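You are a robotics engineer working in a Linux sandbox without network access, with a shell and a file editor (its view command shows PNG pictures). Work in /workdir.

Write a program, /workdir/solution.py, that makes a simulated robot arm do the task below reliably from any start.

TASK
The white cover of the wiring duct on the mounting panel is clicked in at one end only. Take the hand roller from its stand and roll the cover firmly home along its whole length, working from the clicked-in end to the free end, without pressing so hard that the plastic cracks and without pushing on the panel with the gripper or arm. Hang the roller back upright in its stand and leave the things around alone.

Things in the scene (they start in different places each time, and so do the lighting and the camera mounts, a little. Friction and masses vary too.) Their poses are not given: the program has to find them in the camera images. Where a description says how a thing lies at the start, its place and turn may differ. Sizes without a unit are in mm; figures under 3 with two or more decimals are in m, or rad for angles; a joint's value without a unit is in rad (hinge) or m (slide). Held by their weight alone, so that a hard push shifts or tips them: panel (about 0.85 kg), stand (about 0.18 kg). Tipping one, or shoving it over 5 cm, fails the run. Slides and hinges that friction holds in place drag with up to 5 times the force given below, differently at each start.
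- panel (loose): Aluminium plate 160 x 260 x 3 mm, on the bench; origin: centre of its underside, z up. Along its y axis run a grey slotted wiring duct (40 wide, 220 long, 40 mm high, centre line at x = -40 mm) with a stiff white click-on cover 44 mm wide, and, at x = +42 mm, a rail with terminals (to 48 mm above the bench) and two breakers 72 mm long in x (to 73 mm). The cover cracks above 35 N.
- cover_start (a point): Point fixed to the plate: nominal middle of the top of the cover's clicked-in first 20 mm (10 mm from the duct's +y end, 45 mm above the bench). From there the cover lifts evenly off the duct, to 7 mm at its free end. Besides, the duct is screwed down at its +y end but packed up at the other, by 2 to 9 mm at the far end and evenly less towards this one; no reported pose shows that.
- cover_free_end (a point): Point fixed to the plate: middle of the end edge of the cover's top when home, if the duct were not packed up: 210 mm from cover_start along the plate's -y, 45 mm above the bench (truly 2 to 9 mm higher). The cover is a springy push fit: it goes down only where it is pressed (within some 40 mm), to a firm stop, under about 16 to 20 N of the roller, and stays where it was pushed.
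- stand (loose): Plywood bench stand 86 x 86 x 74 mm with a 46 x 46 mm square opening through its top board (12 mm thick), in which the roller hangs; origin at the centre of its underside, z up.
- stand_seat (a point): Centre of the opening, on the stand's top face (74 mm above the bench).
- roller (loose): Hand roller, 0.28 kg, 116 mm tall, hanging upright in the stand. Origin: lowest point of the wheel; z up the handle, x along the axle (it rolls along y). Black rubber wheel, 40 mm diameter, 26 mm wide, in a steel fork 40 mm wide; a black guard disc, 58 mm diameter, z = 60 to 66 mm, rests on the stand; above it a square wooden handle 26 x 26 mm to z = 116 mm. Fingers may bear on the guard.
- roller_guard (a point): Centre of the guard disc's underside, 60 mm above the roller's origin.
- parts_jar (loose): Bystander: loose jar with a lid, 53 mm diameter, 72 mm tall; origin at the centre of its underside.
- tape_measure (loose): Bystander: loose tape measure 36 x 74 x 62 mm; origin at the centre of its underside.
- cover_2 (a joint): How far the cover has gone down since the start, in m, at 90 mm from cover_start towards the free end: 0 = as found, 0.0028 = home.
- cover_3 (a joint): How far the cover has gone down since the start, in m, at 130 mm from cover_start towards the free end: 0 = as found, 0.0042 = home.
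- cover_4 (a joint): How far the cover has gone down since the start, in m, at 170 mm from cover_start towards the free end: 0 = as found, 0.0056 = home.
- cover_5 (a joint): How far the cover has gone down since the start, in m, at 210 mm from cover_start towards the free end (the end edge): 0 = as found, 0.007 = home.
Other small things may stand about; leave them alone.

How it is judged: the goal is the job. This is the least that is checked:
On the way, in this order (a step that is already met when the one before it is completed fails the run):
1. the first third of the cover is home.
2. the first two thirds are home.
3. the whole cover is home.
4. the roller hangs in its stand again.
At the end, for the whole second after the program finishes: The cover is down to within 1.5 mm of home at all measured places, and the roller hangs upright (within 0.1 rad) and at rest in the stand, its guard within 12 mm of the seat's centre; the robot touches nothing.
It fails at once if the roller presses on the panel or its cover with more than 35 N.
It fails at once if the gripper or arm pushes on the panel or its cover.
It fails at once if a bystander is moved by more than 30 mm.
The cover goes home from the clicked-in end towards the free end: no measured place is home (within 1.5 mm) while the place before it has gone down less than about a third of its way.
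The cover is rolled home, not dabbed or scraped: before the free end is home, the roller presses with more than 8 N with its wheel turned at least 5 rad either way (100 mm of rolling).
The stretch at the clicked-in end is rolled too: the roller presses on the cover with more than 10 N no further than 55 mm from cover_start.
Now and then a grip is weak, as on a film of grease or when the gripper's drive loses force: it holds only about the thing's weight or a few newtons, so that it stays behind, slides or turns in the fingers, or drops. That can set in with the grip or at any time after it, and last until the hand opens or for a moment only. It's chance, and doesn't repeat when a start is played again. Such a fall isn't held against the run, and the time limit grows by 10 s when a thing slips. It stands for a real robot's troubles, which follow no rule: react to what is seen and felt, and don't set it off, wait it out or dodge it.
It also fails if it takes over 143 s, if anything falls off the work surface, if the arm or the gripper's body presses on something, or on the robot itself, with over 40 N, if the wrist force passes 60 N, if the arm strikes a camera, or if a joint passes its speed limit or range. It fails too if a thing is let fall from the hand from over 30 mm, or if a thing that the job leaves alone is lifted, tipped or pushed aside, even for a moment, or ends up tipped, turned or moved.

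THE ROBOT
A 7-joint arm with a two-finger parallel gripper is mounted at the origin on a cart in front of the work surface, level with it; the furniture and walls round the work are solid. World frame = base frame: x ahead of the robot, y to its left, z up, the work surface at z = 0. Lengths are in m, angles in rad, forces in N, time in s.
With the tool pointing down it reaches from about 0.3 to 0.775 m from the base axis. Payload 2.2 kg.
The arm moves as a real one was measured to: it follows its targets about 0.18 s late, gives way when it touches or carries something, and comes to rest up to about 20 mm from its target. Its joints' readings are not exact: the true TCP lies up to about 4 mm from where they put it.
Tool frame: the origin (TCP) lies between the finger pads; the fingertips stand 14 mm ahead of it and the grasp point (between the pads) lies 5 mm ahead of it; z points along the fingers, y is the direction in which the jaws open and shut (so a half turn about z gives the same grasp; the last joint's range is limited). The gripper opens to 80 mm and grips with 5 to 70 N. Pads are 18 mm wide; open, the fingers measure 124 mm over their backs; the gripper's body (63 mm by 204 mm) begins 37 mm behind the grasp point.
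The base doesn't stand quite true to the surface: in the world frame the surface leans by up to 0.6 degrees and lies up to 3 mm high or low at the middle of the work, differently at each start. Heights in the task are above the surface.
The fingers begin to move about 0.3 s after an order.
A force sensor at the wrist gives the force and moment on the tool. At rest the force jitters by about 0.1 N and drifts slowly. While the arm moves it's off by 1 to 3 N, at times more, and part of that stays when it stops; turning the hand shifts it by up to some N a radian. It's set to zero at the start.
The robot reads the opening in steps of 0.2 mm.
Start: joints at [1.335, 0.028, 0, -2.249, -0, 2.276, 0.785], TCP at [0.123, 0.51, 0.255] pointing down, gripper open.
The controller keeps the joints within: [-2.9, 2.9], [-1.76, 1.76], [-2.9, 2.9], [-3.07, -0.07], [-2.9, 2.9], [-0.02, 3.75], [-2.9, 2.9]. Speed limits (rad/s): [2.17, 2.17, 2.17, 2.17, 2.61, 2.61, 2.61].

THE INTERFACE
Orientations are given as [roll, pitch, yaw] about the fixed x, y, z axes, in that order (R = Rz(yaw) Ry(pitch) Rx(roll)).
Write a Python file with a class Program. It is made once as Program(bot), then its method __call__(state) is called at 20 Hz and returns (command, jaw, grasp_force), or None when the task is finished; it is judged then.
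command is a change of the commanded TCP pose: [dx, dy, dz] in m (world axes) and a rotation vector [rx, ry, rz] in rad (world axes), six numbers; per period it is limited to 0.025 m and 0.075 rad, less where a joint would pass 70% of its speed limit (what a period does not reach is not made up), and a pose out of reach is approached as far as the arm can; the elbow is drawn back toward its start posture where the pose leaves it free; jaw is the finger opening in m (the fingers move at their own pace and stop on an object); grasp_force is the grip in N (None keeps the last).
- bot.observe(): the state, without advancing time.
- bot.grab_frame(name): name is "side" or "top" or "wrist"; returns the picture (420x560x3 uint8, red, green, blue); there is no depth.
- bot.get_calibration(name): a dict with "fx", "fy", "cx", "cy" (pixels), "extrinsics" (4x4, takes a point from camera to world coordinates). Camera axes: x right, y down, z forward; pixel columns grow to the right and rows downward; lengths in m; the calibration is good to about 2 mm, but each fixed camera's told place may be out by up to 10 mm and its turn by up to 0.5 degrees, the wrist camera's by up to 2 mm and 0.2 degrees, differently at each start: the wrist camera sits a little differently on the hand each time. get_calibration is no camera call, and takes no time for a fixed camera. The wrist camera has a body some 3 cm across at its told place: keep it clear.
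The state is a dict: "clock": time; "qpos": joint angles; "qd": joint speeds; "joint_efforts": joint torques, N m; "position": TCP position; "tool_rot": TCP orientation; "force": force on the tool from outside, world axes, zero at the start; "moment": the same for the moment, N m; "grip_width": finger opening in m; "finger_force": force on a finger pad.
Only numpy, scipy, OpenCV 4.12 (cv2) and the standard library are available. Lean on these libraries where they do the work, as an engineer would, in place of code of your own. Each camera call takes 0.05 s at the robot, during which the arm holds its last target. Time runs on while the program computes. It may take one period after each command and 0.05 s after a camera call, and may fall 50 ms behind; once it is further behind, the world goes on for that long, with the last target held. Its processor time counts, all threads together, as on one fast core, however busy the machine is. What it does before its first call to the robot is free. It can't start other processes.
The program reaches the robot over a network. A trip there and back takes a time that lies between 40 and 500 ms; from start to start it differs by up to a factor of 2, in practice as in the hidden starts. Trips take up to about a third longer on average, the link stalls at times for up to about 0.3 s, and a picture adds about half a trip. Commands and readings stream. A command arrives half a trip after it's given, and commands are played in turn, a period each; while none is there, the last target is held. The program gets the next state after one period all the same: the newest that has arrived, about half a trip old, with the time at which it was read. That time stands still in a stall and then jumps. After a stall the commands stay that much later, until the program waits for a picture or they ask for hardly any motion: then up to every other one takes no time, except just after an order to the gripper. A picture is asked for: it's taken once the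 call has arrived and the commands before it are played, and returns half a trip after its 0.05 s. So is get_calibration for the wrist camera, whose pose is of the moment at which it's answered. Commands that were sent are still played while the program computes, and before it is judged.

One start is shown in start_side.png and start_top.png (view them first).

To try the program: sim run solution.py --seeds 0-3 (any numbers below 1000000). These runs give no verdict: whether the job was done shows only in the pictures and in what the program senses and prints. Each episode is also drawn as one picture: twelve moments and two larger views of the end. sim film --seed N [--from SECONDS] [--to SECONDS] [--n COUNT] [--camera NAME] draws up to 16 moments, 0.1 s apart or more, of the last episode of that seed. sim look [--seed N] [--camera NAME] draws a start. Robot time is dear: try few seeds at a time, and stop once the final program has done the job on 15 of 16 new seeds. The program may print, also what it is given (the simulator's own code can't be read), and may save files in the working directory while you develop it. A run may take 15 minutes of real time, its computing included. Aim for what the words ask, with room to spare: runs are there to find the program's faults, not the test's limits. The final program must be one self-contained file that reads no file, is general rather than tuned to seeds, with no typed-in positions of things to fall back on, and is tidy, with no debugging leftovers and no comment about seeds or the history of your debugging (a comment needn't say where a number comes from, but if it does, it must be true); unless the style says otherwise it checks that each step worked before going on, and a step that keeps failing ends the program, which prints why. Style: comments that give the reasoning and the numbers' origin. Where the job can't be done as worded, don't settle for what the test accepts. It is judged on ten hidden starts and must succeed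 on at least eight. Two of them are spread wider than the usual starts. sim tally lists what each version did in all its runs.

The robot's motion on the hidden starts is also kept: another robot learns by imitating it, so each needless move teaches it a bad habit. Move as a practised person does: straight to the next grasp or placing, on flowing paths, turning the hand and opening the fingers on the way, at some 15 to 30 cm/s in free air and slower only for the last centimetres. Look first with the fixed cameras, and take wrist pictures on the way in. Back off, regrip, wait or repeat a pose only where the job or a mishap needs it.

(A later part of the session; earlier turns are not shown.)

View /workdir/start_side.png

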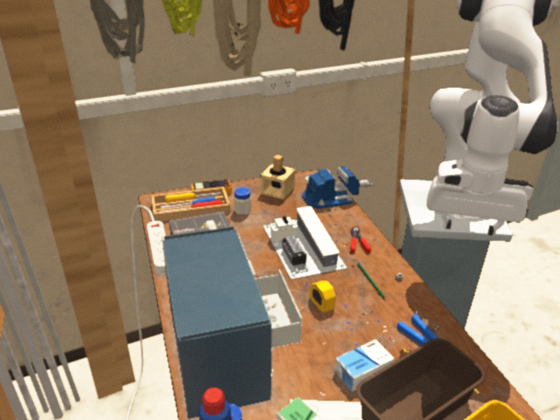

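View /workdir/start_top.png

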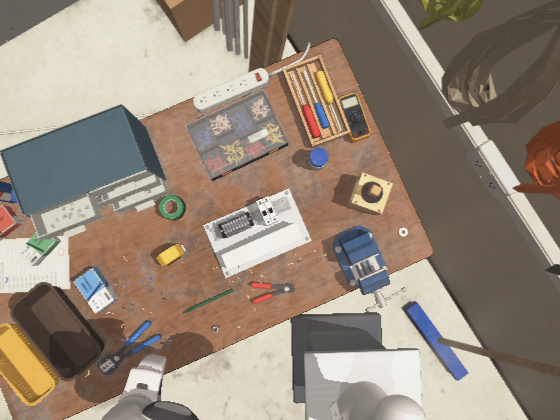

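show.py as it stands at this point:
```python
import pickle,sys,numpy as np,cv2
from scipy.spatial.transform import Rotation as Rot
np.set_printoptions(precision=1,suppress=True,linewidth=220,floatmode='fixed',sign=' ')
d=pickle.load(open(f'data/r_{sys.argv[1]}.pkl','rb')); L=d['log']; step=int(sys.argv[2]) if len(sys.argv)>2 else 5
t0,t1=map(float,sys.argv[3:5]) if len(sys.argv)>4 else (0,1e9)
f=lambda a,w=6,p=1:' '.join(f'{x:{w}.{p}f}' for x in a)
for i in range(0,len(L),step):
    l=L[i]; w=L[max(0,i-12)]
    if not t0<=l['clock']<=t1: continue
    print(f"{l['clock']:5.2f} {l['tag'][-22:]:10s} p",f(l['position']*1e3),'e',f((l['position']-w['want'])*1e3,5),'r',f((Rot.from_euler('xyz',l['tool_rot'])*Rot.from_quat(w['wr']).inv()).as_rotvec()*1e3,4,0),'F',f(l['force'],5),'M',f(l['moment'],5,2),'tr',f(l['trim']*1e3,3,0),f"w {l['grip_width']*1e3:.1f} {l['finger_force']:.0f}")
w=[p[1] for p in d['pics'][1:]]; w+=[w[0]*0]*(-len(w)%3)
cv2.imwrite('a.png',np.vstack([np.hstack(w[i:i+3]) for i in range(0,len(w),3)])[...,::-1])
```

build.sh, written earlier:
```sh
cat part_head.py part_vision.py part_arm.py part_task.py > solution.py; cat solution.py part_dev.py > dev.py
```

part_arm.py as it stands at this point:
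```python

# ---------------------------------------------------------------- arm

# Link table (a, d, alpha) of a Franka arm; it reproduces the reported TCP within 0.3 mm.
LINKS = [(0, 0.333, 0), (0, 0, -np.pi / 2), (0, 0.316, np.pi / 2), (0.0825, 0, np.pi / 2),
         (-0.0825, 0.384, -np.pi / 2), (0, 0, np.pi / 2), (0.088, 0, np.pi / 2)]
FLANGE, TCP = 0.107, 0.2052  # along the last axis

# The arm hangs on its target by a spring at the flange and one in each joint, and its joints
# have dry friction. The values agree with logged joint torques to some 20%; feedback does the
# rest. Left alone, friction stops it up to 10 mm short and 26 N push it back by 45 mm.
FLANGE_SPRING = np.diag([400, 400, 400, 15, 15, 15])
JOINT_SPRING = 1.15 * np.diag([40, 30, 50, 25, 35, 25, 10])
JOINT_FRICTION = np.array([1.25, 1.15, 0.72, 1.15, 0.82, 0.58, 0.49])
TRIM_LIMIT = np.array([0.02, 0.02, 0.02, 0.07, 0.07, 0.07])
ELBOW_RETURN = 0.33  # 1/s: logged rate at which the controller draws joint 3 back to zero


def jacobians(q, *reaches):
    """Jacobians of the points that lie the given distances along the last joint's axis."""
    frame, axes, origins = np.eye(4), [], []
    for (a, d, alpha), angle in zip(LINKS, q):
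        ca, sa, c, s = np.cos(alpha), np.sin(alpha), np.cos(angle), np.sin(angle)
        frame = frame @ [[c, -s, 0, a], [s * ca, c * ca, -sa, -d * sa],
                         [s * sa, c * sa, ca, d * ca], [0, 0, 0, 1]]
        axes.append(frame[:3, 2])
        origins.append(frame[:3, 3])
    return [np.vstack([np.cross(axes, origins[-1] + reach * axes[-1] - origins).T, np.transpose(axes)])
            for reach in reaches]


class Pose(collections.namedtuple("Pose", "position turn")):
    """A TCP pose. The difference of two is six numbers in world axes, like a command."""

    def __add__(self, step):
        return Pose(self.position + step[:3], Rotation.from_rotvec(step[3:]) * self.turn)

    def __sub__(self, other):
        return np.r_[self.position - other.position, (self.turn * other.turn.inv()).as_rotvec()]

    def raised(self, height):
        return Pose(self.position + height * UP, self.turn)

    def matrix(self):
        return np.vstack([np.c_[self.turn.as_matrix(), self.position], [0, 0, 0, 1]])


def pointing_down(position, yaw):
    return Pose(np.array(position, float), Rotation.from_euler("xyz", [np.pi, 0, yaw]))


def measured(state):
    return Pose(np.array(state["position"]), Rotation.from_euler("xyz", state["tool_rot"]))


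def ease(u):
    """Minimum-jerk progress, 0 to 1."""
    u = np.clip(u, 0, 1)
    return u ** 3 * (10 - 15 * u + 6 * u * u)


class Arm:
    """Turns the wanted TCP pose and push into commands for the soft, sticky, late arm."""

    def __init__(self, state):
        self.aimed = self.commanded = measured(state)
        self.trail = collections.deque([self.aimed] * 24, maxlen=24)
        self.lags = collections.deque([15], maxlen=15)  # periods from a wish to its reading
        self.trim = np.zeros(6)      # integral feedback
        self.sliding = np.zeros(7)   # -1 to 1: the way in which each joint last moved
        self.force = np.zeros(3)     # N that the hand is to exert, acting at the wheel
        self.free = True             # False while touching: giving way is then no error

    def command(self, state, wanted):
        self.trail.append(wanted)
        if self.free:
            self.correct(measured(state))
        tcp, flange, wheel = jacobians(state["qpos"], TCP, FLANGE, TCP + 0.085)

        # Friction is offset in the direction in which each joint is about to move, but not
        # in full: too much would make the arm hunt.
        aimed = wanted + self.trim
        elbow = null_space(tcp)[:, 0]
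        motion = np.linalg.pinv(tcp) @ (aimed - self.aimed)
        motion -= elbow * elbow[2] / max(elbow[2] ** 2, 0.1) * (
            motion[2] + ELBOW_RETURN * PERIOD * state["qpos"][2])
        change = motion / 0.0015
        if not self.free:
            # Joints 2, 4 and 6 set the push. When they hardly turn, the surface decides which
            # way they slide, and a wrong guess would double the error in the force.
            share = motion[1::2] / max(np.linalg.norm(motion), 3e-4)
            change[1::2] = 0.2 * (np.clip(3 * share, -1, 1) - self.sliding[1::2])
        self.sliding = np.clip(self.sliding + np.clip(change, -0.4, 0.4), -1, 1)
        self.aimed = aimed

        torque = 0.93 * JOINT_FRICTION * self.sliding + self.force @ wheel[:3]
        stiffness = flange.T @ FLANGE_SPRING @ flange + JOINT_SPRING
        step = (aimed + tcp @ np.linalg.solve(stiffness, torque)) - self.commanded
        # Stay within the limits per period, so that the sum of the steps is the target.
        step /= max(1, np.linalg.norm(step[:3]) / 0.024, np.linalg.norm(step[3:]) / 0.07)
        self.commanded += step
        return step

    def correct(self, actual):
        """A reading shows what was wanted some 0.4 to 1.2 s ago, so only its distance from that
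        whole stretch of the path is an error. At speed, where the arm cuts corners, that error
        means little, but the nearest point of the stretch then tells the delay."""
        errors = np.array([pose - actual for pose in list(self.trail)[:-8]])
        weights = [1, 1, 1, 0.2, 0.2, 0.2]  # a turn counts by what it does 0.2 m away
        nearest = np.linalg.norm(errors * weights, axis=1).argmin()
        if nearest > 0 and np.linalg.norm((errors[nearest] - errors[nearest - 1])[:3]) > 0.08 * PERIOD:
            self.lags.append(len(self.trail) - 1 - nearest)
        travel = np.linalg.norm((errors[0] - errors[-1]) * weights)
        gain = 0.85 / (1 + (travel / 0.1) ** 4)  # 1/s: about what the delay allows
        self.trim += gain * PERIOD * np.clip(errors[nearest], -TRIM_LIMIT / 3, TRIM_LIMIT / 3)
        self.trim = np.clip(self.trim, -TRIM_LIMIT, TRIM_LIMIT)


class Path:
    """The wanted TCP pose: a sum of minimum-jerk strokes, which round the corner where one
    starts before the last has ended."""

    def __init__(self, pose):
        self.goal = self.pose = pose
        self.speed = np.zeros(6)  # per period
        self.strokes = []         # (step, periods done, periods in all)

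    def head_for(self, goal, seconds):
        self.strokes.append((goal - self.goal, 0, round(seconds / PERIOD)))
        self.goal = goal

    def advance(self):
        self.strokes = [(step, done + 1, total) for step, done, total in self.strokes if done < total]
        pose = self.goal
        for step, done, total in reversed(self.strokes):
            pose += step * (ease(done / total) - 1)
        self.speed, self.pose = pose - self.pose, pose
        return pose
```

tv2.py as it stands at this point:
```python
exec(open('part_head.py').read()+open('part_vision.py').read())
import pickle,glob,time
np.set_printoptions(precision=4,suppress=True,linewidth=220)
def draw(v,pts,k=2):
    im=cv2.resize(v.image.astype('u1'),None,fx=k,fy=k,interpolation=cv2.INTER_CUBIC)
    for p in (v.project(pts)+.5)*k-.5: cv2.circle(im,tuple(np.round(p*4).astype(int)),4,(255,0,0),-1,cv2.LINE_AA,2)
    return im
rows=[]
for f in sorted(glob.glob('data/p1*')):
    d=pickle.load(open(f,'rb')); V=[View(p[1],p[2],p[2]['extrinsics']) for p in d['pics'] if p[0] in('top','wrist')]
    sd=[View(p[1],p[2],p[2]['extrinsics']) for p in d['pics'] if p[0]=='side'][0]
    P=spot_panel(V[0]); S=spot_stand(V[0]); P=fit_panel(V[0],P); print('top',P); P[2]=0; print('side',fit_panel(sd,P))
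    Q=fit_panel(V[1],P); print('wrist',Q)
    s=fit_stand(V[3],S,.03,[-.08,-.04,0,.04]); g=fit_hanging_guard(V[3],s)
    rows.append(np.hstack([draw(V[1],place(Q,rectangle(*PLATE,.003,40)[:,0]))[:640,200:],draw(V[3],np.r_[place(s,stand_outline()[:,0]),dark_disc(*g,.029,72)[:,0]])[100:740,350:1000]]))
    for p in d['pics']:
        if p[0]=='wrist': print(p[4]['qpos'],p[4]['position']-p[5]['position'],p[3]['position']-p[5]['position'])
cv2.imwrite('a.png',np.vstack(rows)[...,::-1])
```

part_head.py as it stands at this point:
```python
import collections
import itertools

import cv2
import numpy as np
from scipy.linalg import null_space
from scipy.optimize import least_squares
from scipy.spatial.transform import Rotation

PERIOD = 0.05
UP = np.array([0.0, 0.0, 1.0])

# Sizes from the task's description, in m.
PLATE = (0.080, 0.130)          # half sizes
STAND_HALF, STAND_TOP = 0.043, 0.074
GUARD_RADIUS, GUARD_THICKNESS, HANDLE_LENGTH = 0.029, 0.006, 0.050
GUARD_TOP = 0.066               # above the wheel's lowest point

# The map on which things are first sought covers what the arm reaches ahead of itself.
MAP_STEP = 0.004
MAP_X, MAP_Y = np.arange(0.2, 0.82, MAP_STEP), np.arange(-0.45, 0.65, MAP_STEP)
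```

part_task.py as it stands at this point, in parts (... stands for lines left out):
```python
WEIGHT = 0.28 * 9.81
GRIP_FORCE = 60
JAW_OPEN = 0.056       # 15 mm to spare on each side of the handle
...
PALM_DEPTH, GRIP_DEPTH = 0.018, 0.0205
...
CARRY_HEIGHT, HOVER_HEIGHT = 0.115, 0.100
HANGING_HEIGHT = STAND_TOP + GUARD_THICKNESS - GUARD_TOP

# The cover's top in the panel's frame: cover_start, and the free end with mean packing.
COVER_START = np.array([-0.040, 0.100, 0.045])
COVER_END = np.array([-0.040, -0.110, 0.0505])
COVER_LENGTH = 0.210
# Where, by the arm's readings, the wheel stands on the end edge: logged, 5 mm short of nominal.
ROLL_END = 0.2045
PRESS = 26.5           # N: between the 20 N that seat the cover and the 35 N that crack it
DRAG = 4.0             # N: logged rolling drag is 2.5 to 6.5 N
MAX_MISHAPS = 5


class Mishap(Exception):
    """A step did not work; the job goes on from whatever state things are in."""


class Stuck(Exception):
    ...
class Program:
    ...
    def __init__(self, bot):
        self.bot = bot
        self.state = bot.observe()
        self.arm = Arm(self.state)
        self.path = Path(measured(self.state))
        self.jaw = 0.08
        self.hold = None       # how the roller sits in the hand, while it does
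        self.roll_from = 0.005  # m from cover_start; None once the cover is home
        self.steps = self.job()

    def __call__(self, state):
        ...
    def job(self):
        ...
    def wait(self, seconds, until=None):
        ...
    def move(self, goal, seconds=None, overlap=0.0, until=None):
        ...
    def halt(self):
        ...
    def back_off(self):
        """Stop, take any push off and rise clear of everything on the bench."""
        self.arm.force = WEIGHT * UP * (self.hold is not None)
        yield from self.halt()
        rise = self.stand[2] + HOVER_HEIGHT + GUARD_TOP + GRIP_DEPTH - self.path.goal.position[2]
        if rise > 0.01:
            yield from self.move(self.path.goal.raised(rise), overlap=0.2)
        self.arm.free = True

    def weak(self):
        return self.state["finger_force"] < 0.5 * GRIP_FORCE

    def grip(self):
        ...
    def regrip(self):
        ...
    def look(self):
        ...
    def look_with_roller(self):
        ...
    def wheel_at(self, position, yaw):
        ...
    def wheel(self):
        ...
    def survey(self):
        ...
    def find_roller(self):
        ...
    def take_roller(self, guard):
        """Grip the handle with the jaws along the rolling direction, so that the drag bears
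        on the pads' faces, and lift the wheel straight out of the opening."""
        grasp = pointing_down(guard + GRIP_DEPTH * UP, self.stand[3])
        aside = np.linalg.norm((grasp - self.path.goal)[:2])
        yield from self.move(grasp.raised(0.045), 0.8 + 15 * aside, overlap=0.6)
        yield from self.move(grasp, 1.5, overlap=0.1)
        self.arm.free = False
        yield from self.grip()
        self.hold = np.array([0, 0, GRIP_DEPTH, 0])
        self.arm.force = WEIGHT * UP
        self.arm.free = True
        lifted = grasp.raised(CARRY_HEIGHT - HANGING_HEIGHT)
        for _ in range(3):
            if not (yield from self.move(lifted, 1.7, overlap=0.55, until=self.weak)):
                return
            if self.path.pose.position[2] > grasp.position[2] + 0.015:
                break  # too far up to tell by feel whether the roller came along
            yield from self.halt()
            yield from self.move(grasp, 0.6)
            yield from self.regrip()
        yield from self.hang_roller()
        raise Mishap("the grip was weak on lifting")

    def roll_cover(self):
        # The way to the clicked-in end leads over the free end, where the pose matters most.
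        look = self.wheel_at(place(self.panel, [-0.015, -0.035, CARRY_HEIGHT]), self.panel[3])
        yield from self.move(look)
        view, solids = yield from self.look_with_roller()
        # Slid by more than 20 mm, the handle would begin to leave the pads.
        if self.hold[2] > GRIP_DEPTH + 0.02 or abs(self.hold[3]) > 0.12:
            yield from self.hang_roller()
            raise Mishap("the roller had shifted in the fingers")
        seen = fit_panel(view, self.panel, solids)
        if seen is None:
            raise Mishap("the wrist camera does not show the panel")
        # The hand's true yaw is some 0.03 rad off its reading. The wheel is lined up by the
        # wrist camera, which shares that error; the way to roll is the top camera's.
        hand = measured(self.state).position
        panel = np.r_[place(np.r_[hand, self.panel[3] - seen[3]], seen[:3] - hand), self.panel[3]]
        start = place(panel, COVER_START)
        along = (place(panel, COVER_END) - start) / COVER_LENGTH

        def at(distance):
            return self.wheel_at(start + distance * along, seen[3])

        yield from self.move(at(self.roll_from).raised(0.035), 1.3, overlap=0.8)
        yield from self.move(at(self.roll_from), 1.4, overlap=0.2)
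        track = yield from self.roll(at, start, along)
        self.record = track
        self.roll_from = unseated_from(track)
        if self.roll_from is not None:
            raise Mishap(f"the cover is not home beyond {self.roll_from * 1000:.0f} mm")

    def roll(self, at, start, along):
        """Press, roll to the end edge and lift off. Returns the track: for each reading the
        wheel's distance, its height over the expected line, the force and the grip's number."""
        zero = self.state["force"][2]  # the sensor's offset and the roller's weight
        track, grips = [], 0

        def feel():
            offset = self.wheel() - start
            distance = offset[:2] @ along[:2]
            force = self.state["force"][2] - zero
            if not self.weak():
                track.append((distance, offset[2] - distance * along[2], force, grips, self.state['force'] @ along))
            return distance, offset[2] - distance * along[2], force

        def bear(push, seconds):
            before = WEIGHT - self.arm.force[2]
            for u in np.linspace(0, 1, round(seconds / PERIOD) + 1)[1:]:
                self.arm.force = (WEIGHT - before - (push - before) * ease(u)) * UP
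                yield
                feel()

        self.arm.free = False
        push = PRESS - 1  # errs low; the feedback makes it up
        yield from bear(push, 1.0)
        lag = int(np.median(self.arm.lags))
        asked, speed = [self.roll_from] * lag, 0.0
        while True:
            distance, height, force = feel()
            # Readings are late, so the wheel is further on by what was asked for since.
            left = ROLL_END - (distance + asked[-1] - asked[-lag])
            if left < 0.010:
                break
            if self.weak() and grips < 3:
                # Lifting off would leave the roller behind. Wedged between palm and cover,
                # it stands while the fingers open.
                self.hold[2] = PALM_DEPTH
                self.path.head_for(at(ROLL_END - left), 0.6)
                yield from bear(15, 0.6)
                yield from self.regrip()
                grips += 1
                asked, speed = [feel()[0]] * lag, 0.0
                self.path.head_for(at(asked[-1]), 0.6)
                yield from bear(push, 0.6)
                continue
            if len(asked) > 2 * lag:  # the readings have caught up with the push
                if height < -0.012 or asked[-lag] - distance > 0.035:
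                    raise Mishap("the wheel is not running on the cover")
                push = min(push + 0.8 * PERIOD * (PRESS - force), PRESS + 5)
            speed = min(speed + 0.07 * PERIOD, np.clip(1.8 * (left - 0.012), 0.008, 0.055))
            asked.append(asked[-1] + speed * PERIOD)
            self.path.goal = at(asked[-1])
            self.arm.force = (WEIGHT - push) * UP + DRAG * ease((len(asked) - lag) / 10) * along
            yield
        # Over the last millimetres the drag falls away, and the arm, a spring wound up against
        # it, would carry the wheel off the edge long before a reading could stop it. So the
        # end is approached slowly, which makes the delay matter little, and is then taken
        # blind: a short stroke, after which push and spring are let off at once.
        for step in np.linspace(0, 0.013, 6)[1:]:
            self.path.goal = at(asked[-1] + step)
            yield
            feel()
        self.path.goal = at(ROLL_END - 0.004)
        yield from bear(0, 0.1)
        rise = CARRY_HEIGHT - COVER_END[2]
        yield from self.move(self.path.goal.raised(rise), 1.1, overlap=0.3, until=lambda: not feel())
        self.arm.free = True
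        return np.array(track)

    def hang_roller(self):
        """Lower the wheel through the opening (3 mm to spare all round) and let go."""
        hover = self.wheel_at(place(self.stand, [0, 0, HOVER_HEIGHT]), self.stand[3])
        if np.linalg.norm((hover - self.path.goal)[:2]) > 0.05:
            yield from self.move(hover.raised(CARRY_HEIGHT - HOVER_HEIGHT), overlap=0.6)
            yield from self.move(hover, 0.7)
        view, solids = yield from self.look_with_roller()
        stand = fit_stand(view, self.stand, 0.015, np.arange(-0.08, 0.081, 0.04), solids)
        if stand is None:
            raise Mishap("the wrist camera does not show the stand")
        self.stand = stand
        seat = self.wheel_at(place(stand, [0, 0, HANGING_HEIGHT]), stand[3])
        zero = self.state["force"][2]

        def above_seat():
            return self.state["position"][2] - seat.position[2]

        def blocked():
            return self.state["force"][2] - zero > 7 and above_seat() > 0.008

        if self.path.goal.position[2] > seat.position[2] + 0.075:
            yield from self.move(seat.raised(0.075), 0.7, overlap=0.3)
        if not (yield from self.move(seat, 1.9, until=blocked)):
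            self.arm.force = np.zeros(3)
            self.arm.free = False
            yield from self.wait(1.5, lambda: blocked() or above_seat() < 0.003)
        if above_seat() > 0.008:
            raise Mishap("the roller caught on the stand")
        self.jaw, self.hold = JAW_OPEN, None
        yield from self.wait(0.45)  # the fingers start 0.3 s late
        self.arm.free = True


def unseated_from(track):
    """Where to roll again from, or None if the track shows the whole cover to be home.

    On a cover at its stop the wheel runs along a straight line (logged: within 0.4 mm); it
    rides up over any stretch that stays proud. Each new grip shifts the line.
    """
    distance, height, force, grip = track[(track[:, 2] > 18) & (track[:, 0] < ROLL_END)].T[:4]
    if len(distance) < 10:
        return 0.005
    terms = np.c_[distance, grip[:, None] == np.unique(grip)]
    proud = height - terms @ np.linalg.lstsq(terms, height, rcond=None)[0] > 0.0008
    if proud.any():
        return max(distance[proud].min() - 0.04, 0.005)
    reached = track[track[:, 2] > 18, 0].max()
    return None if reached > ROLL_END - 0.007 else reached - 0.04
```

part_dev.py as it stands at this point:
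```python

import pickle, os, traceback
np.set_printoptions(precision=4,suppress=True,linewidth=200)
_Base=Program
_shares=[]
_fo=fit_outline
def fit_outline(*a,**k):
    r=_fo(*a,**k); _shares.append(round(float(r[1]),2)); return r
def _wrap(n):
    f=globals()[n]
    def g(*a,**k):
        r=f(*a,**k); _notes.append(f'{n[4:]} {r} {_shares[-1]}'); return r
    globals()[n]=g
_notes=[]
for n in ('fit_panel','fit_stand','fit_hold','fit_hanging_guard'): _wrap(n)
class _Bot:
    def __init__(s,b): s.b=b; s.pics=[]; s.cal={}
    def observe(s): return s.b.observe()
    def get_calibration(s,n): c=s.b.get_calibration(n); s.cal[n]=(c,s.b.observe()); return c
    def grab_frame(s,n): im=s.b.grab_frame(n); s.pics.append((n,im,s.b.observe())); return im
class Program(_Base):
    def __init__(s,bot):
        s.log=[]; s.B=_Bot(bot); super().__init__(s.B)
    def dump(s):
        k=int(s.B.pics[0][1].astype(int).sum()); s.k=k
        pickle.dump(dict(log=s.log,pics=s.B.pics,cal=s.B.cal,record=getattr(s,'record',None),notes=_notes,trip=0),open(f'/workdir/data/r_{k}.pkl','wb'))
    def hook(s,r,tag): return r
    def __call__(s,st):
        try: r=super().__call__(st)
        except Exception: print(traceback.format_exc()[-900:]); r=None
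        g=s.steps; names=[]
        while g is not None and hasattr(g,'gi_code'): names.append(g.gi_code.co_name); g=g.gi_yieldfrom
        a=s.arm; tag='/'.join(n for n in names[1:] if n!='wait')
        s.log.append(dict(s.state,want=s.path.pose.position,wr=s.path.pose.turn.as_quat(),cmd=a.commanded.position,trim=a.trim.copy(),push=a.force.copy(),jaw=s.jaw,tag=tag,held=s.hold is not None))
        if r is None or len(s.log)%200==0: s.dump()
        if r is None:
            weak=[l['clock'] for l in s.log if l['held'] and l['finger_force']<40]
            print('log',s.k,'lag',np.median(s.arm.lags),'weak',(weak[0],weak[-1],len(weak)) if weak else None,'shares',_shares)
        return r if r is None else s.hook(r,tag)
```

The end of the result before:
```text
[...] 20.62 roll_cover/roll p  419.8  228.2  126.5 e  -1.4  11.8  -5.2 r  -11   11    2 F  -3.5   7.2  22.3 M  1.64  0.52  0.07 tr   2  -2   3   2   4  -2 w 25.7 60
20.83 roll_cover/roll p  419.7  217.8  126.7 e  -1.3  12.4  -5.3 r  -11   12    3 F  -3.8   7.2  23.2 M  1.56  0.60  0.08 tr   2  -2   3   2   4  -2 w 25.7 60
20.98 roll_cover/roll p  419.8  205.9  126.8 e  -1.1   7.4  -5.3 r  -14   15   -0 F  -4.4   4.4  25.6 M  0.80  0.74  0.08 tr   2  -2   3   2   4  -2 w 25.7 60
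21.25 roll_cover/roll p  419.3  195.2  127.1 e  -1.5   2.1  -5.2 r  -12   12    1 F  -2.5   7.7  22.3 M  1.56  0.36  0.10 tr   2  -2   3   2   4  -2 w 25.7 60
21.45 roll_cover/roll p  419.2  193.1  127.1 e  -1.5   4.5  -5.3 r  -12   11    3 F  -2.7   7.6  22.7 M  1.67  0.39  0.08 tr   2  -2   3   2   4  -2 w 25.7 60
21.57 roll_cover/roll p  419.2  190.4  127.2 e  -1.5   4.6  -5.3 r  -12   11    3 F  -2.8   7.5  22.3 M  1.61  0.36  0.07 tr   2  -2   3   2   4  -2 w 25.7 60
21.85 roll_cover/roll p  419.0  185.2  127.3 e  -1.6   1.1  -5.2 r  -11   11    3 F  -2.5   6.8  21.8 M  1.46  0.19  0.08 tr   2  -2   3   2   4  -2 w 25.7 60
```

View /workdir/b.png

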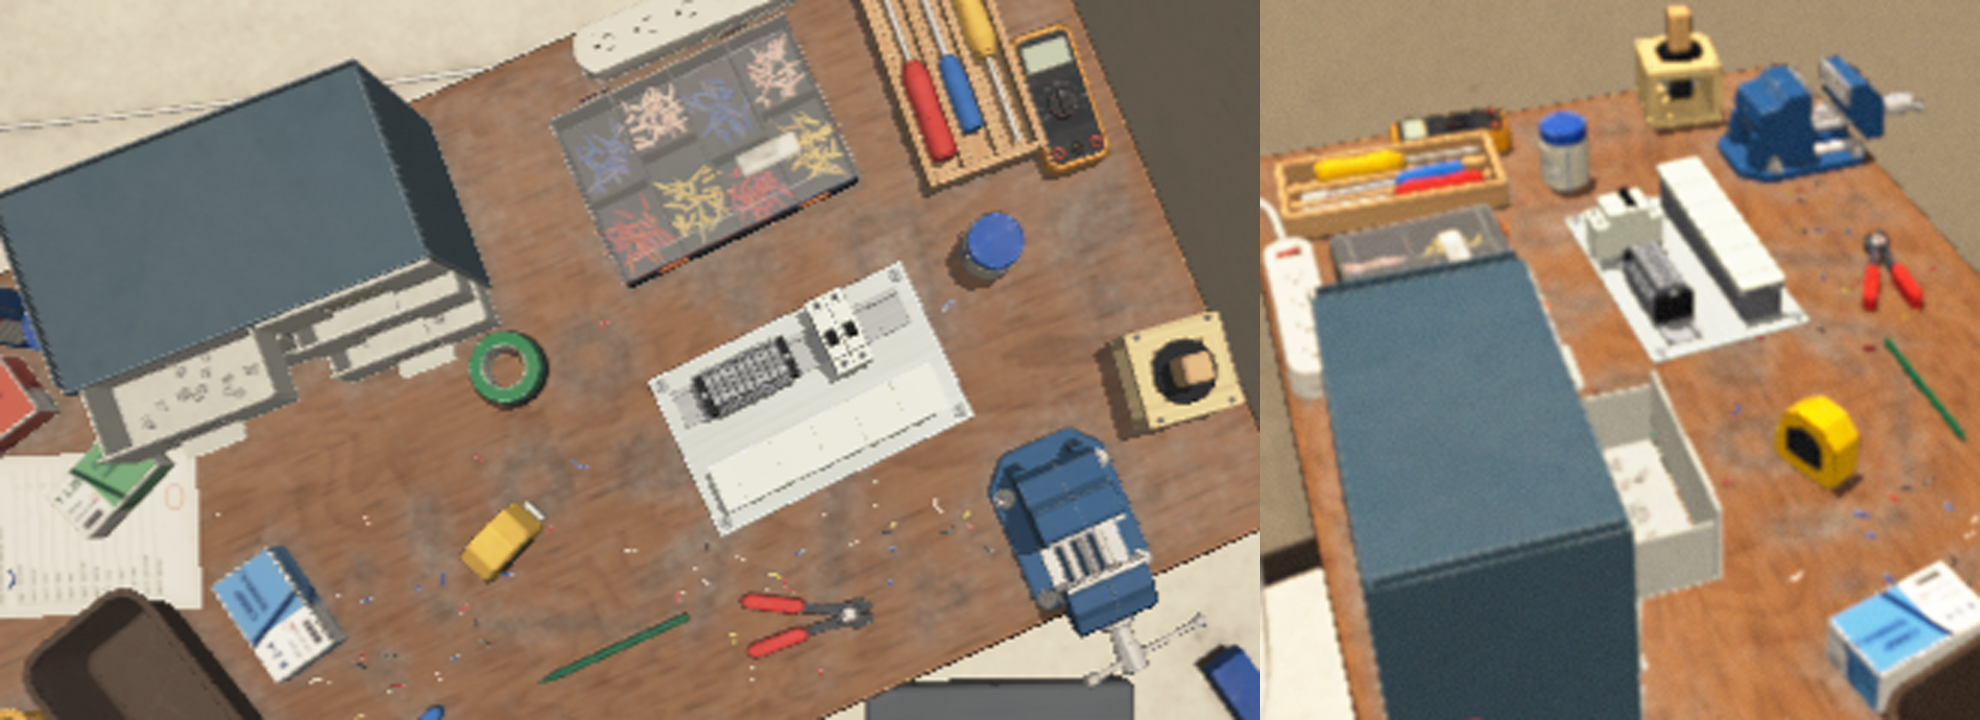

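```bash
cd /workdir; python3 - <<'E'
s=open('part_arm.py').read()
s=s.replace("""        tcp, flange, wheel = jacobians(state["qpos"], TCP, FLANGE, TCP + 0.085)
""","""        # The joints as they will be when this command is played, not as last read.
        q = state["qpos"] + np.linalg.pinv(jacobians(state["qpos"], TCP)[0]) @ (wanted - measured(state))
        tcp, flange, wheel = jacobians(q, TCP, FLANGE, TCP + 0.085)
""")
s=s.replace("np.clip(3 * share, -1, 1)","np.clip(share / 0.04, -1, 1)").replace("change[1::2] = 0.2 *","change[1::2] = 0.3 *")
open('part_arm.py','w').write(s)
s=open('part_head.py').read()
s=s.replace("import Rotation\n","import Rotation\nfrom scipy.stats import siegelslopes\n")
open('part_head.py','w').write(s)
s=open('part_task.py').read()
a=s.index("    def roll(self"); b=s.index("    def hang_roller")
s=s[:a]+'''    def roll(self, at, start, along):
        """Press, roll to the end edge and lift off. Returns the tracks, one for each grip: rows
        of the wheel's distance, its height over the expected line and the force on it."""
        zero = self.state["force"][2]  # the sensor's offset and the roller's weight
        tracks = [[]]

        def feel():
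            offset = self.wheel() - start
            distance = offset[:2] @ along[:2]
            force = self.state["force"][2] - zero
            height = offset[2] - distance * along[2] + GIVE * force
            if force > 5:
                tracks[-1].append((distance, height, force))
            return distance, height, force

        def slipped():
            """A greasy grip keeps its force, but lets the handle jump up to the palm."""
            heights = [row[1] for row in tracks[-1][-20:]]
            return self.weak() or (heights and heights[-1] < np.percentile(heights, 75) - 0.0014)

        def bear(push, seconds):
            before = WEIGHT - self.arm.force[2]
            for u in np.linspace(0, 1, round(seconds / PERIOD) + 1)[1:]:
                self.arm.force = (WEIGHT - before - (push - before) * ease(u)) * UP
                yield
                feel()

        self.arm.free = False
        push = PRESS - 1  # errs low; the feedback makes it up
        yield from bear(push, 1.0)
        lag = int(np.median(self.arm.lags))
        asked, speed = [self.roll_from] * lag, 0.0
        while True:
            distance, height, force = feel()
            # Readings are late, so the wheel is further on by what was asked for since.
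            ahead = distance + asked[-1] - asked[-lag]
            if slipped() and len(tracks) < 4:
                # Lifting off could leave the roller behind. Wedged between palm and cover,
                # it stands while the fingers open.
                self.path.head_for(at(min(ahead, ROLL_END - 0.015)), 0.3)
                yield from bear(12, 0.4)
                self.hold[2] = PALM_DEPTH
                self.path.head_for(at(min(ahead, ROLL_END - 0.015)), 0.6)
                yield from self.regrip()
                tracks.append([])
                asked, speed = [feel()[0]] * lag, 0.0
                self.path.head_for(at(asked[-1]), 0.6)
                yield from bear(push, 0.6)
                continue
            if ahead > ROLL_END - 0.010:
                break
            if len(asked) > 2 * lag:  # the readings have caught up with the push
                if height < -0.012 or asked[-lag] - distance > 0.035:
                    raise Mishap("the wheel is not running on the cover")
                push = min(push + 0.8 * PERIOD * (PRESS - force), PRESS + 5)
            speed = min(speed + 0.07 * PERIOD, np.clip(1.8 * (ROLL_END - 0.012 - ahead), 0.008, 0.055))
            asked.append(asked[-1] + speed * PERIOD)
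            self.path.goal = at(asked[-1])
            self.arm.force = (WEIGHT - push) * UP + DRAG * ease((len(asked) - lag) / 10) * along
            yield
        # Over the last millimetres the drag falls away, and the arm, a spring wound up against
        # it, would carry the wheel off the edge long before a reading could stop it. So the
        # end is approached slowly, which makes the delay matter little, and is then taken
        # blind: a short stroke, after which push and spring are let off at once.
        for step in np.linspace(0, 0.012, 6)[1:]:
            self.path.goal = at(asked[-1] + step)
            yield
            feel()
        self.path.goal = at(ROLL_END - 0.006)
        yield from bear(0, 0.1)
        self.path.head_for(self.path.goal.raised(CARRY_HEIGHT - COVER_END[2]), 1.1)
        for _ in range(max(lag, 14)):  # the stroke's readings are still coming in
            yield
            feel()
        self.arm.free = True
        return [np.array(track).reshape(-1, 3) for track in tracks]

'''+s[b:]
a=s.index("def unseated_from")
s=s[:a]+'''def unseated_from(tracks):
    """Where to roll again from, or None if the tracks show the whole cover to be home.

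    On a cover at its stop the wheel runs along a straight line (logged: within 0.4 mm); it
    rides up over any stretch that stays proud. The free end is within 1 mm of home once the
    wheel has pressed 7 mm short of the edge.
    """
    reached = 0.0
    for track in tracks:
        track = track[track[:, 2] > 16]
        reached = track[:, 0].max(initial=reached)
        # One reading to each 2 mm, lest the slow ends outweigh the rest.
        distance, height, _ = track[np.unique(np.round(track[:, 0] / 0.002), return_index=True)[1]].T
        if len(distance) > 8:
            slope, offset = siegelslopes(height, distance)
            proud = height > offset + slope * distance + 0.001
            proud[:4] = False  # a slip as the push builds up looks the same
            if proud.any():
                return max(distance[proud].min() - 0.04, ROLL_START)
    return None if reached > ROLL_END - 0.007 else max(reached - 0.04, ROLL_START)
'''
s=s.replace("""        track = yield from self.roll(at, start, along)
        self.record = track
        self.roll_from = unseated_from(track)
""","""        self.roll_from = unseated_from((yield from self.roll(at, start, along)))
""")
s=s.replace("self.roll_from = 0.005  # m from cover_start; None once the cover is home","self.roll_from = ROLL_START  # None once the cover is home")
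s=s.replace("# Where, by the arm's readings, the wheel stands on the end edge: logged, 5 mm short of nominal.\nROLL_END = 0.2045","# Distances from cover_start. By the arm's readings the wheel stands on the end edge some 5 mm\n# short of the nominal 210 mm (logged, where it begins to sink).\nROLL_START, ROLL_END = 0.005, 0.2045")
s=s.replace("MAX_MISHAPS =","GIVE = 0.000055        # m/N: logged yielding of the wheel and the cover\nMAX_MISHAPS =")
s=s.replace('< 0.5 * GRIP_FORCE','< 0.8 * GRIP_FORCE')
s=s.replace('''            yield from self.halt()
            yield from self.move(grasp, 0.6)
            yield from self.regrip()
''','''            self.arm.force, self.arm.free = np.zeros(3), False
            yield from self.halt()
            yield from self.move(grasp, 0.5)
            yield from self.regrip()
''').replace('''        self.arm.force = WEIGHT * UP
        self.arm.free = True
        lifted = grasp.raised(CARRY_HEIGHT - HANGING_HEIGHT)
        for _ in range(3):
''','''        lifted = grasp.raised(CARRY_HEIGHT - HANGING_HEIGHT)
        for _ in range(3):
            self.arm.force, self.arm.free = WEIGHT * UP, True
''')
open('part_task.py','w').write(s)
s=open('part_dev.py').read()
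s=s.replace("class _Bot:","""_un=unseated_from; _tracks=[]
def unseated_from(t): _tracks.append(t); return _un(t)
class _Bot:""").replace("record=getattr(s,'record',None)","record=_tracks")
s=s.replace("            print('log'","""            for T in _tracks:
                a=np.vstack(T); m=a[(a[:,0]>.015)&(a[:,0]<.195)]; print('reach %.1f'%(a[a[:,2]>16,0].max()*1e3),'last %.1f dz %.1f'%(a[-1,0]*1e3,(a[-1,1]-a[-8,1])*1e3),'F',np.percentile(m[:,2],[0,50,100]).round(1),end=' ')
            print('log'""")
open('part_dev.py','w').write(s)
E
sh build.sh
mk(){ cp dev.py $1; cat >> $1 <<E
_B2=Program
class Program(_B2):
    n=0; on=False; done=False
    def hook(s,r,tag):
        if tag=='$2' and s.hold is not None: s.n+=1
        if s.n==$3 and not s.done: s.on=s.done=True; print('inject',s.state['clock'])
        if r[1]>0.03: s.on=False
        return ($4) if s.on else r
E
}
declare -f mk > mk.sh
mk t1.py roll_cover/roll 45 "r[0],r[1],5"; mk t2.py roll_cover/move 15 "r[0],r[1],5"; sim run t1.py --seeds 14 | grep -v drawn;  sim run t2.py --seeds 1 | grep -v drawn
python3 - <<'E'
import pickle,numpy as np
d=pickle.load(open('/workdir/data/p0_92330735.pkl','rb'))
def ray(n,u,v):
    c=d[n][1];T=c['extrinsics'];r=T[:3,:3]@[(u-c['cx'])/c['fx'],(v-c['cy'])/c['fy'],1];return T[:3,3],r
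for a,b in (((1112/3,80+508/3),(140+(1785-1260)/3,150+66/3)),((1038/3,80+545/3),(140+(1812-1260)/3,150+98/3)),((428/3,80+258/3),(140+(1518-1260)/3,150+256/3))):
    (o,r),(p,q)=ray('top',*a),ray('side',*b); t=np.linalg.lstsq(np.c_[r,-q],p-o,rcond=None)[0]; print(o+t[0]*r,p+t[1]*q)
E
```

```text
seed 14: ran (28.14 s, 0.75 s of it while the program computed)
  peaks (forces smoothed over 0.04 s; joint_speed as a share of its limit): {'wrist_N': 26.02, 'joint_speed': 0.2}
  printed:
    inject 18.2083
    At 19.1 s: weak grip, gripping again.
    At 21.4 s: the fingers did not close on the handle.
    Giving up: the roller does not hang in the stand
    log 95669233 lag 13.0 weak (18.6667, 20.7583, 38) shares [1.0, 0.87, 0.78, 0.85, 1.0, 0.86, 0.1]
1 run
seed 1: ran (35.89 s, 0.96 s of it while the program computed)
  peaks (forces smoothed over 0.04 s; joint_speed as a share of its limit): {'wrist_N': 25.02, 'joint_speed': 0.26}
  printed:
    inject 11.775
    At 17.3 s: weak grip, gripping again.
    Done: the cover is home and the roller hangs in its stand.
    reach 204.4 last 207.1 dz -0.5 F [22.3 26.2 28.2] log 92329260 lag 16.0 weak (12.325, 19.2583, 117) shares [1.0, 0.84, 0.8, 0.92, 1.0, 0.91, 1.0, 0.81, 0.73]
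1 run
[ 0.41783073 -0.01281563  0.10248112] [ 0.41722652 -0.01280419  0.10250717]
[0.38711972 0.05077419 0.09818066] [0.38952369 0.05071255 0.09801963]
[0.62778672 0.53650703 0.22392974] [0.63728209 0.53709252 0.22532716]
```

```bash
cd /workdir; python3 show.py 95669233 2 18.4 22.5 | cut -c1-200;  sim film --seed 14 --from 18.6 --to 22.4 --n 12 --camera wrist
```

View /workdir/a.png

```text
18.42 roll_cover/roll p  455.3  291.8  132.7 e  -5.0   3.8  -0.3 r   -6    2    0 F  -4.9   1.7  25.3 M  0.42  1.18  0.06 tr   1  -2   4  -4   2  -1 w 25.7 60
18.52 roll_cover/roll p  460.4  283.8  132.9 e  -2.9   0.3  -0.3 r   -8    1   -2 F  -3.9   2.1  25.3 M  0.45  1.04  0.08 tr   1  -2   4  -4   2  -1 w 25.7 60
18.59 roll_cover/roll p  464.0  278.3  133.1 e  -2.2  -0.6  -0.1 r   -8    1   -3 F  -4.2   1.9  24.6 M  0.39  1.07  0.07 tr   1  -2   4  -4   2  -1 w 25.7 60
18.73 roll_cover/roll/bear p  467.6  269.8  129.9 e  -1.7  -4.5  -3.5 r  -13    7   -5 F  -4.0   3.9  40.5 M  1.50  1.08 -0.05 tr   1  -2   4  -4   2  -1 w 27.0 5
18.78 roll_cover/roll/bear p  470.0  268.1  130.3 e  -2.3  -1.5  -3.3 r  -11    6   -6 F  -2.6   4.4  20.0 M  1.27  0.72 -0.01 tr   1  -2   4  -4   2  -1 w 27.2 5
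18.88 roll_cover/roll/bear p  471.5  265.9  130.4 e  -3.8   0.9  -3.3 r  -10    6   -5 F  -2.9   4.1  19.4 M  1.22  0.84 -0.04 tr   1  -2   4  -4   2  -1 w 27.9 6
19.02 roll_cover/roll/bear p  474.1  261.3  130.1 e  -4.2   0.9  -3.8 r  -10    7   -5 F  -4.5   4.1  21.5 M  1.39  1.24 -0.03 tr   1  -2   4  -4   2  -1 w 29.7 12
19.12 roll_cover/roll/regrip p  476.6  257.4  130.3 e  -4.7   1.6  -3.7 r   -8    7   -4 F  -4.3   4.7  20.1 M  1.52  1.29 -0.02 tr   1  -2   4  -4   2  -1 w 30.0 13
19.23 roll_cover/roll/regrip p  478.4  254.4  130.4 e  -5.9   3.2  -3.7 r   -6    8   -4 F  -3.3   3.7  19.5 M  1.36  1.11 -0.02 tr   1  -2   4  -4   2  -1 w 30.0 12
19.31 roll_cover/roll/regrip p  478.6  254.2  130.5 e  -6.3   3.9  -3.7 r   -4    9   -3 F  -3.6   4.0  17.3 M  1.20  1.06 -0.02 tr   1  -2   4  -4   2  -1 w 30.0 11
19.42 roll_cover/roll/regrip p  479.1  254.2  130.9 e  -7.4   6.4  -3.4 r   -3    8   -1 F  -3.5   4.0  12.4 M  1.11  1.05 -0.01 tr   1  -2   4  -4   2  -1 w 30.0 10
19.52 roll_cover/roll/regrip p  480.1  253.7  131.4 e  -7.0   6.8  -2.9 r   -3    7   -0 F  -4.2   2.7  11.2 M  0.80  1.15  0.10 tr   1  -2   4  -4   2  -1 w 28.6 55
19.62 roll_cover/roll/regrip p  480.8  252.8  131.6 e  -6.2   5.9  -2.7 r   -2    7    0 F  -4.6   3.3  11.4 M  0.91  1.25  0.02 tr   1  -2   4  -4   2  -1 w 28.4 56
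19.72 roll_cover/roll/regrip p  481.0  252.5  131.6 e  -6.0   5.5  -2.5 r   -2    7    0 F  -4.5   3.1  11.3 M  0.92  1.24  0.02 tr   1  -2   4  -4   2  -1 w 28.4 56
19.82 roll_cover/roll/regrip p  481.1  252.4  131.6 e  -5.9   5.4  -2.0 r   -2    7    0 F  -2.8   2.4   7.0 M  0.57  0.73  0.01 tr   1  -2   4  -4   2  -1 w 29.3 9
19.89 roll_cover/roll/regrip p  481.3  251.2  131.0 e  -5.7   4.3  -1.6 r   -3    8   -1 F  -2.4   1.7  10.0 M  0.46  0.71  0.04 tr   1  -2   4  -4   2  -1 w 34.0 13
20.01 cover/roll/regrip/grip p  482.6  248.6  131.0 e  -4.4   1.7  -0.7 r   -3    8   -3 F  -2.6   1.4   9.8 M  0.56  0.72  0.03 tr   1  -2   4  -4   2  -1 w 39.5 14
20.10 cover/roll/regrip/grip p  483.1  247.9  131.0 e  -3.9   1.0  -0.0 r   -3    7   -4 F  -2.8   1.7  10.2 M  0.62  0.77  0.02 tr   1  -2   4  -4   2  -1 w 40.0 15
20.20 cover/roll/regrip/grip p  483.1  248.0  131.0 e  -3.9   1.0   0.1 r   -3    7   -4 F  -2.7   1.9  10.0 M  0.62  0.75  0.03 tr   1  -2   4  -4   2  -1 w 40.0 14
20.31 cover/roll/regrip/grip p  483.1  248.0  131.0 e  -3.9   1.0   0.1 r   -3    7   -4 F  -2.9   2.0  10.0 M  0.64  0.76  0.04 tr   1  -2   4  -4   2  -1 w 40.0 14
20.31 cover/roll/regrip/grip p  483.1  248.0  131.0 e  -3.9   1.0   0.1 r   -3    7   -4 F  -2.9   2.0  10.0 M  0.64  0.76  0.04 tr   1  -2   4  -4   2  -1 w 40.0 14
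20.31 cover/roll/regrip/grip p  483.1  248.0  131.0 e  -3.9   1.0   0.1 r   -3    7   -4 F  -2.9   2.0  10.0 M  0.64  0.76  0.04 tr   1  -2   4  -4   2  -1 w 40.0 14
20.62 cover/roll/regrip/grip p  483.1  248.0  131.0 e  -3.9   1.0   0.1 r   -3    7   -4 F  -2.8   1.9  10.0 M  0.63  0.76  0.04 tr   1  -2   4  -4   2  -1 w 40.0 14
20.70 cover/roll/regrip/grip p  483.1  248.0  131.0 e  -3.9   1.0   0.1 r   -3    7   -4 F  -2.8   1.9  10.0 M  0.62  0.76  0.03 tr   1  -2   4  -4   2  -1 w 40.0 14
20.76 cover/roll/regrip/grip p  483.1  248.0  131.1 e  -3.9   1.1   0.1 r   -3    7   -4 F  -3.7   2.8  12.4 M  0.94  1.03  0.02 tr   1  -2   4  -4   2  -1 w 37.2 17
20.92 cover/roll/regrip/grip p  483.3  248.4  132.0 e  -3.7   1.4   1.0 r   -2    6   -3 F  -2.8   2.4   8.8 M  0.72  0.79  0.03 tr   1  -2   4  -4   2  -1 w 30.6 51
20.99 cover/roll/regrip/grip p  483.3  248.4  132.0 e  -3.7   1.4   1.0 r   -2    6   -3 F  -2.9   2.5   9.0 M  0.76  0.81  0.03 tr   1  -2   4  -4   2  -1 w 30.6 51
21.12 cover/roll/regrip/grip p  483.3  248.4  132.0 e  -3.7   1.4   1.0 r   -2    6   -3 F  -3.1   2.4   9.0 M  0.75  0.84  0.03 tr   1  -2   4  -4   2  -1 w 30.6 51
21.20 cover/roll/regrip/grip p  483.3  248.4  132.0 e  -3.7   1.4   1.0 r   -2    6   -3 F  -3.0   2.4   9.0 M  0.75  0.83  0.02 tr   1  -2   4  -4   2  -1 w 30.6 51
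21.31 cover/roll/regrip/grip p  483.3  248.4  132.0 e  -3.7   1.5   1.0 r   -2    6   -3 F  -3.1   2.4   9.1 M  0.75  0.82  0.03 tr   1  -2   4  -4   2  -1 w 30.6 51
21.39 cover/roll/regrip/grip p  483.3  248.4  132.0 e  -3.7   1.4   1.0 r   -2    6   -3 F  -3.0   2.4   9.1 M  0.74  0.83  0.03 tr   1  -2   4  -4   2  -1 w 30.6 51
21.47 back_off/halt p  483.3  248.4  132.0 e  -3.7   1.4   1.0 r   -2    6   -3 F  -3.0   2.3   8.9 M  0.75  0.82  0.04 tr   1  -2   4  -4   2  -1 w 30.6 51
21.62 back_off/halt p  483.3  248.4  132.0 e  -3.7   1.4   1.1 r   -2    6   -3 F  -3.1   2.3   9.0 M  0.75  0.83  0.02 tr   1  -2   4  -4   2  -1 w 30.6 51
21.71 back_off/move p  483.3  248.4  132.0 e  -3.7   1.4   1.0 r   -2    6   -3 F  -3.0   2.3   9.0 M  0.77  0.83  0.03 tr   1  -2   4  -4   2  -1 w 30.6 51
21.77 back_off/move p  483.2  248.3  131.8 e  -3.7   1.4   0.9 r   -2    6   -3 F  -1.8   0.8   7.6 M  0.31  0.53  0.03 tr   1  -2   4  -4   2  -1 w 33.4 11
21.91 back_off/move p  483.5  247.5  131.5 e  -3.5   0.6   0.5 r   -2    6   -5 F  -1.0   0.3   7.0 M  0.18  0.36  0.03 tr   1  -2   4  -4   2  -1 w 45.6 8
22.01 back_off/move p  483.7  246.8  131.2 e  -3.2  -0.1   0.3 r   -3    7   -6 F  -1.0   0.3   7.1 M  0.19  0.35  0.03 tr   1  -2   4  -4   2  -1 w 54.0 8
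22.12 back_off/move p  483.9  246.6  131.3 e  -3.1  -0.3   0.3 r   -3    7   -6 F  -1.0   0.2   6.5 M  0.19  0.32  0.02 tr   1  -2   4  -4   2  -1 w 55.8 8
22.20 back_off/move p  484.1  246.7  131.6 e  -2.9  -0.2   0.7 r   -2    6   -6 F  -0.7   0.4   1.1 M  0.07  0.13  0.02 tr   1  -2   4  -4   2  -1 w 56.1 6
22.30 back_off/move p  484.1  246.7  131.6 e  -2.9  -0.2   0.6 r   -2    6   -6 F  -0.9   0.3   1.0 M  0.07  0.13  0.02 tr   1  -2   4  -4   2  -1 w 56.1 6
22.42 find_roller/move p  484.1  246.7  131.8 e  -2.8  -0.2  -1.2 r   -2    6   -6 F  -0.7   0.4  -0.5 M  0.02  0.06  0.01 tr   1  -2   4  -4   2  -1 w 56.1 5
22.50 find_roller/move p  484.5  246.8  132.6 e  -2.5  -0.1  -6.1 r   -2    4   -7 F  -0.9  -0.2  -0.3 M -0.11  0.01  0.02 tr   1  -2   4  -4   1  -1 w 56.1 0
picture: /workdir/pics/part_2_14.png
```

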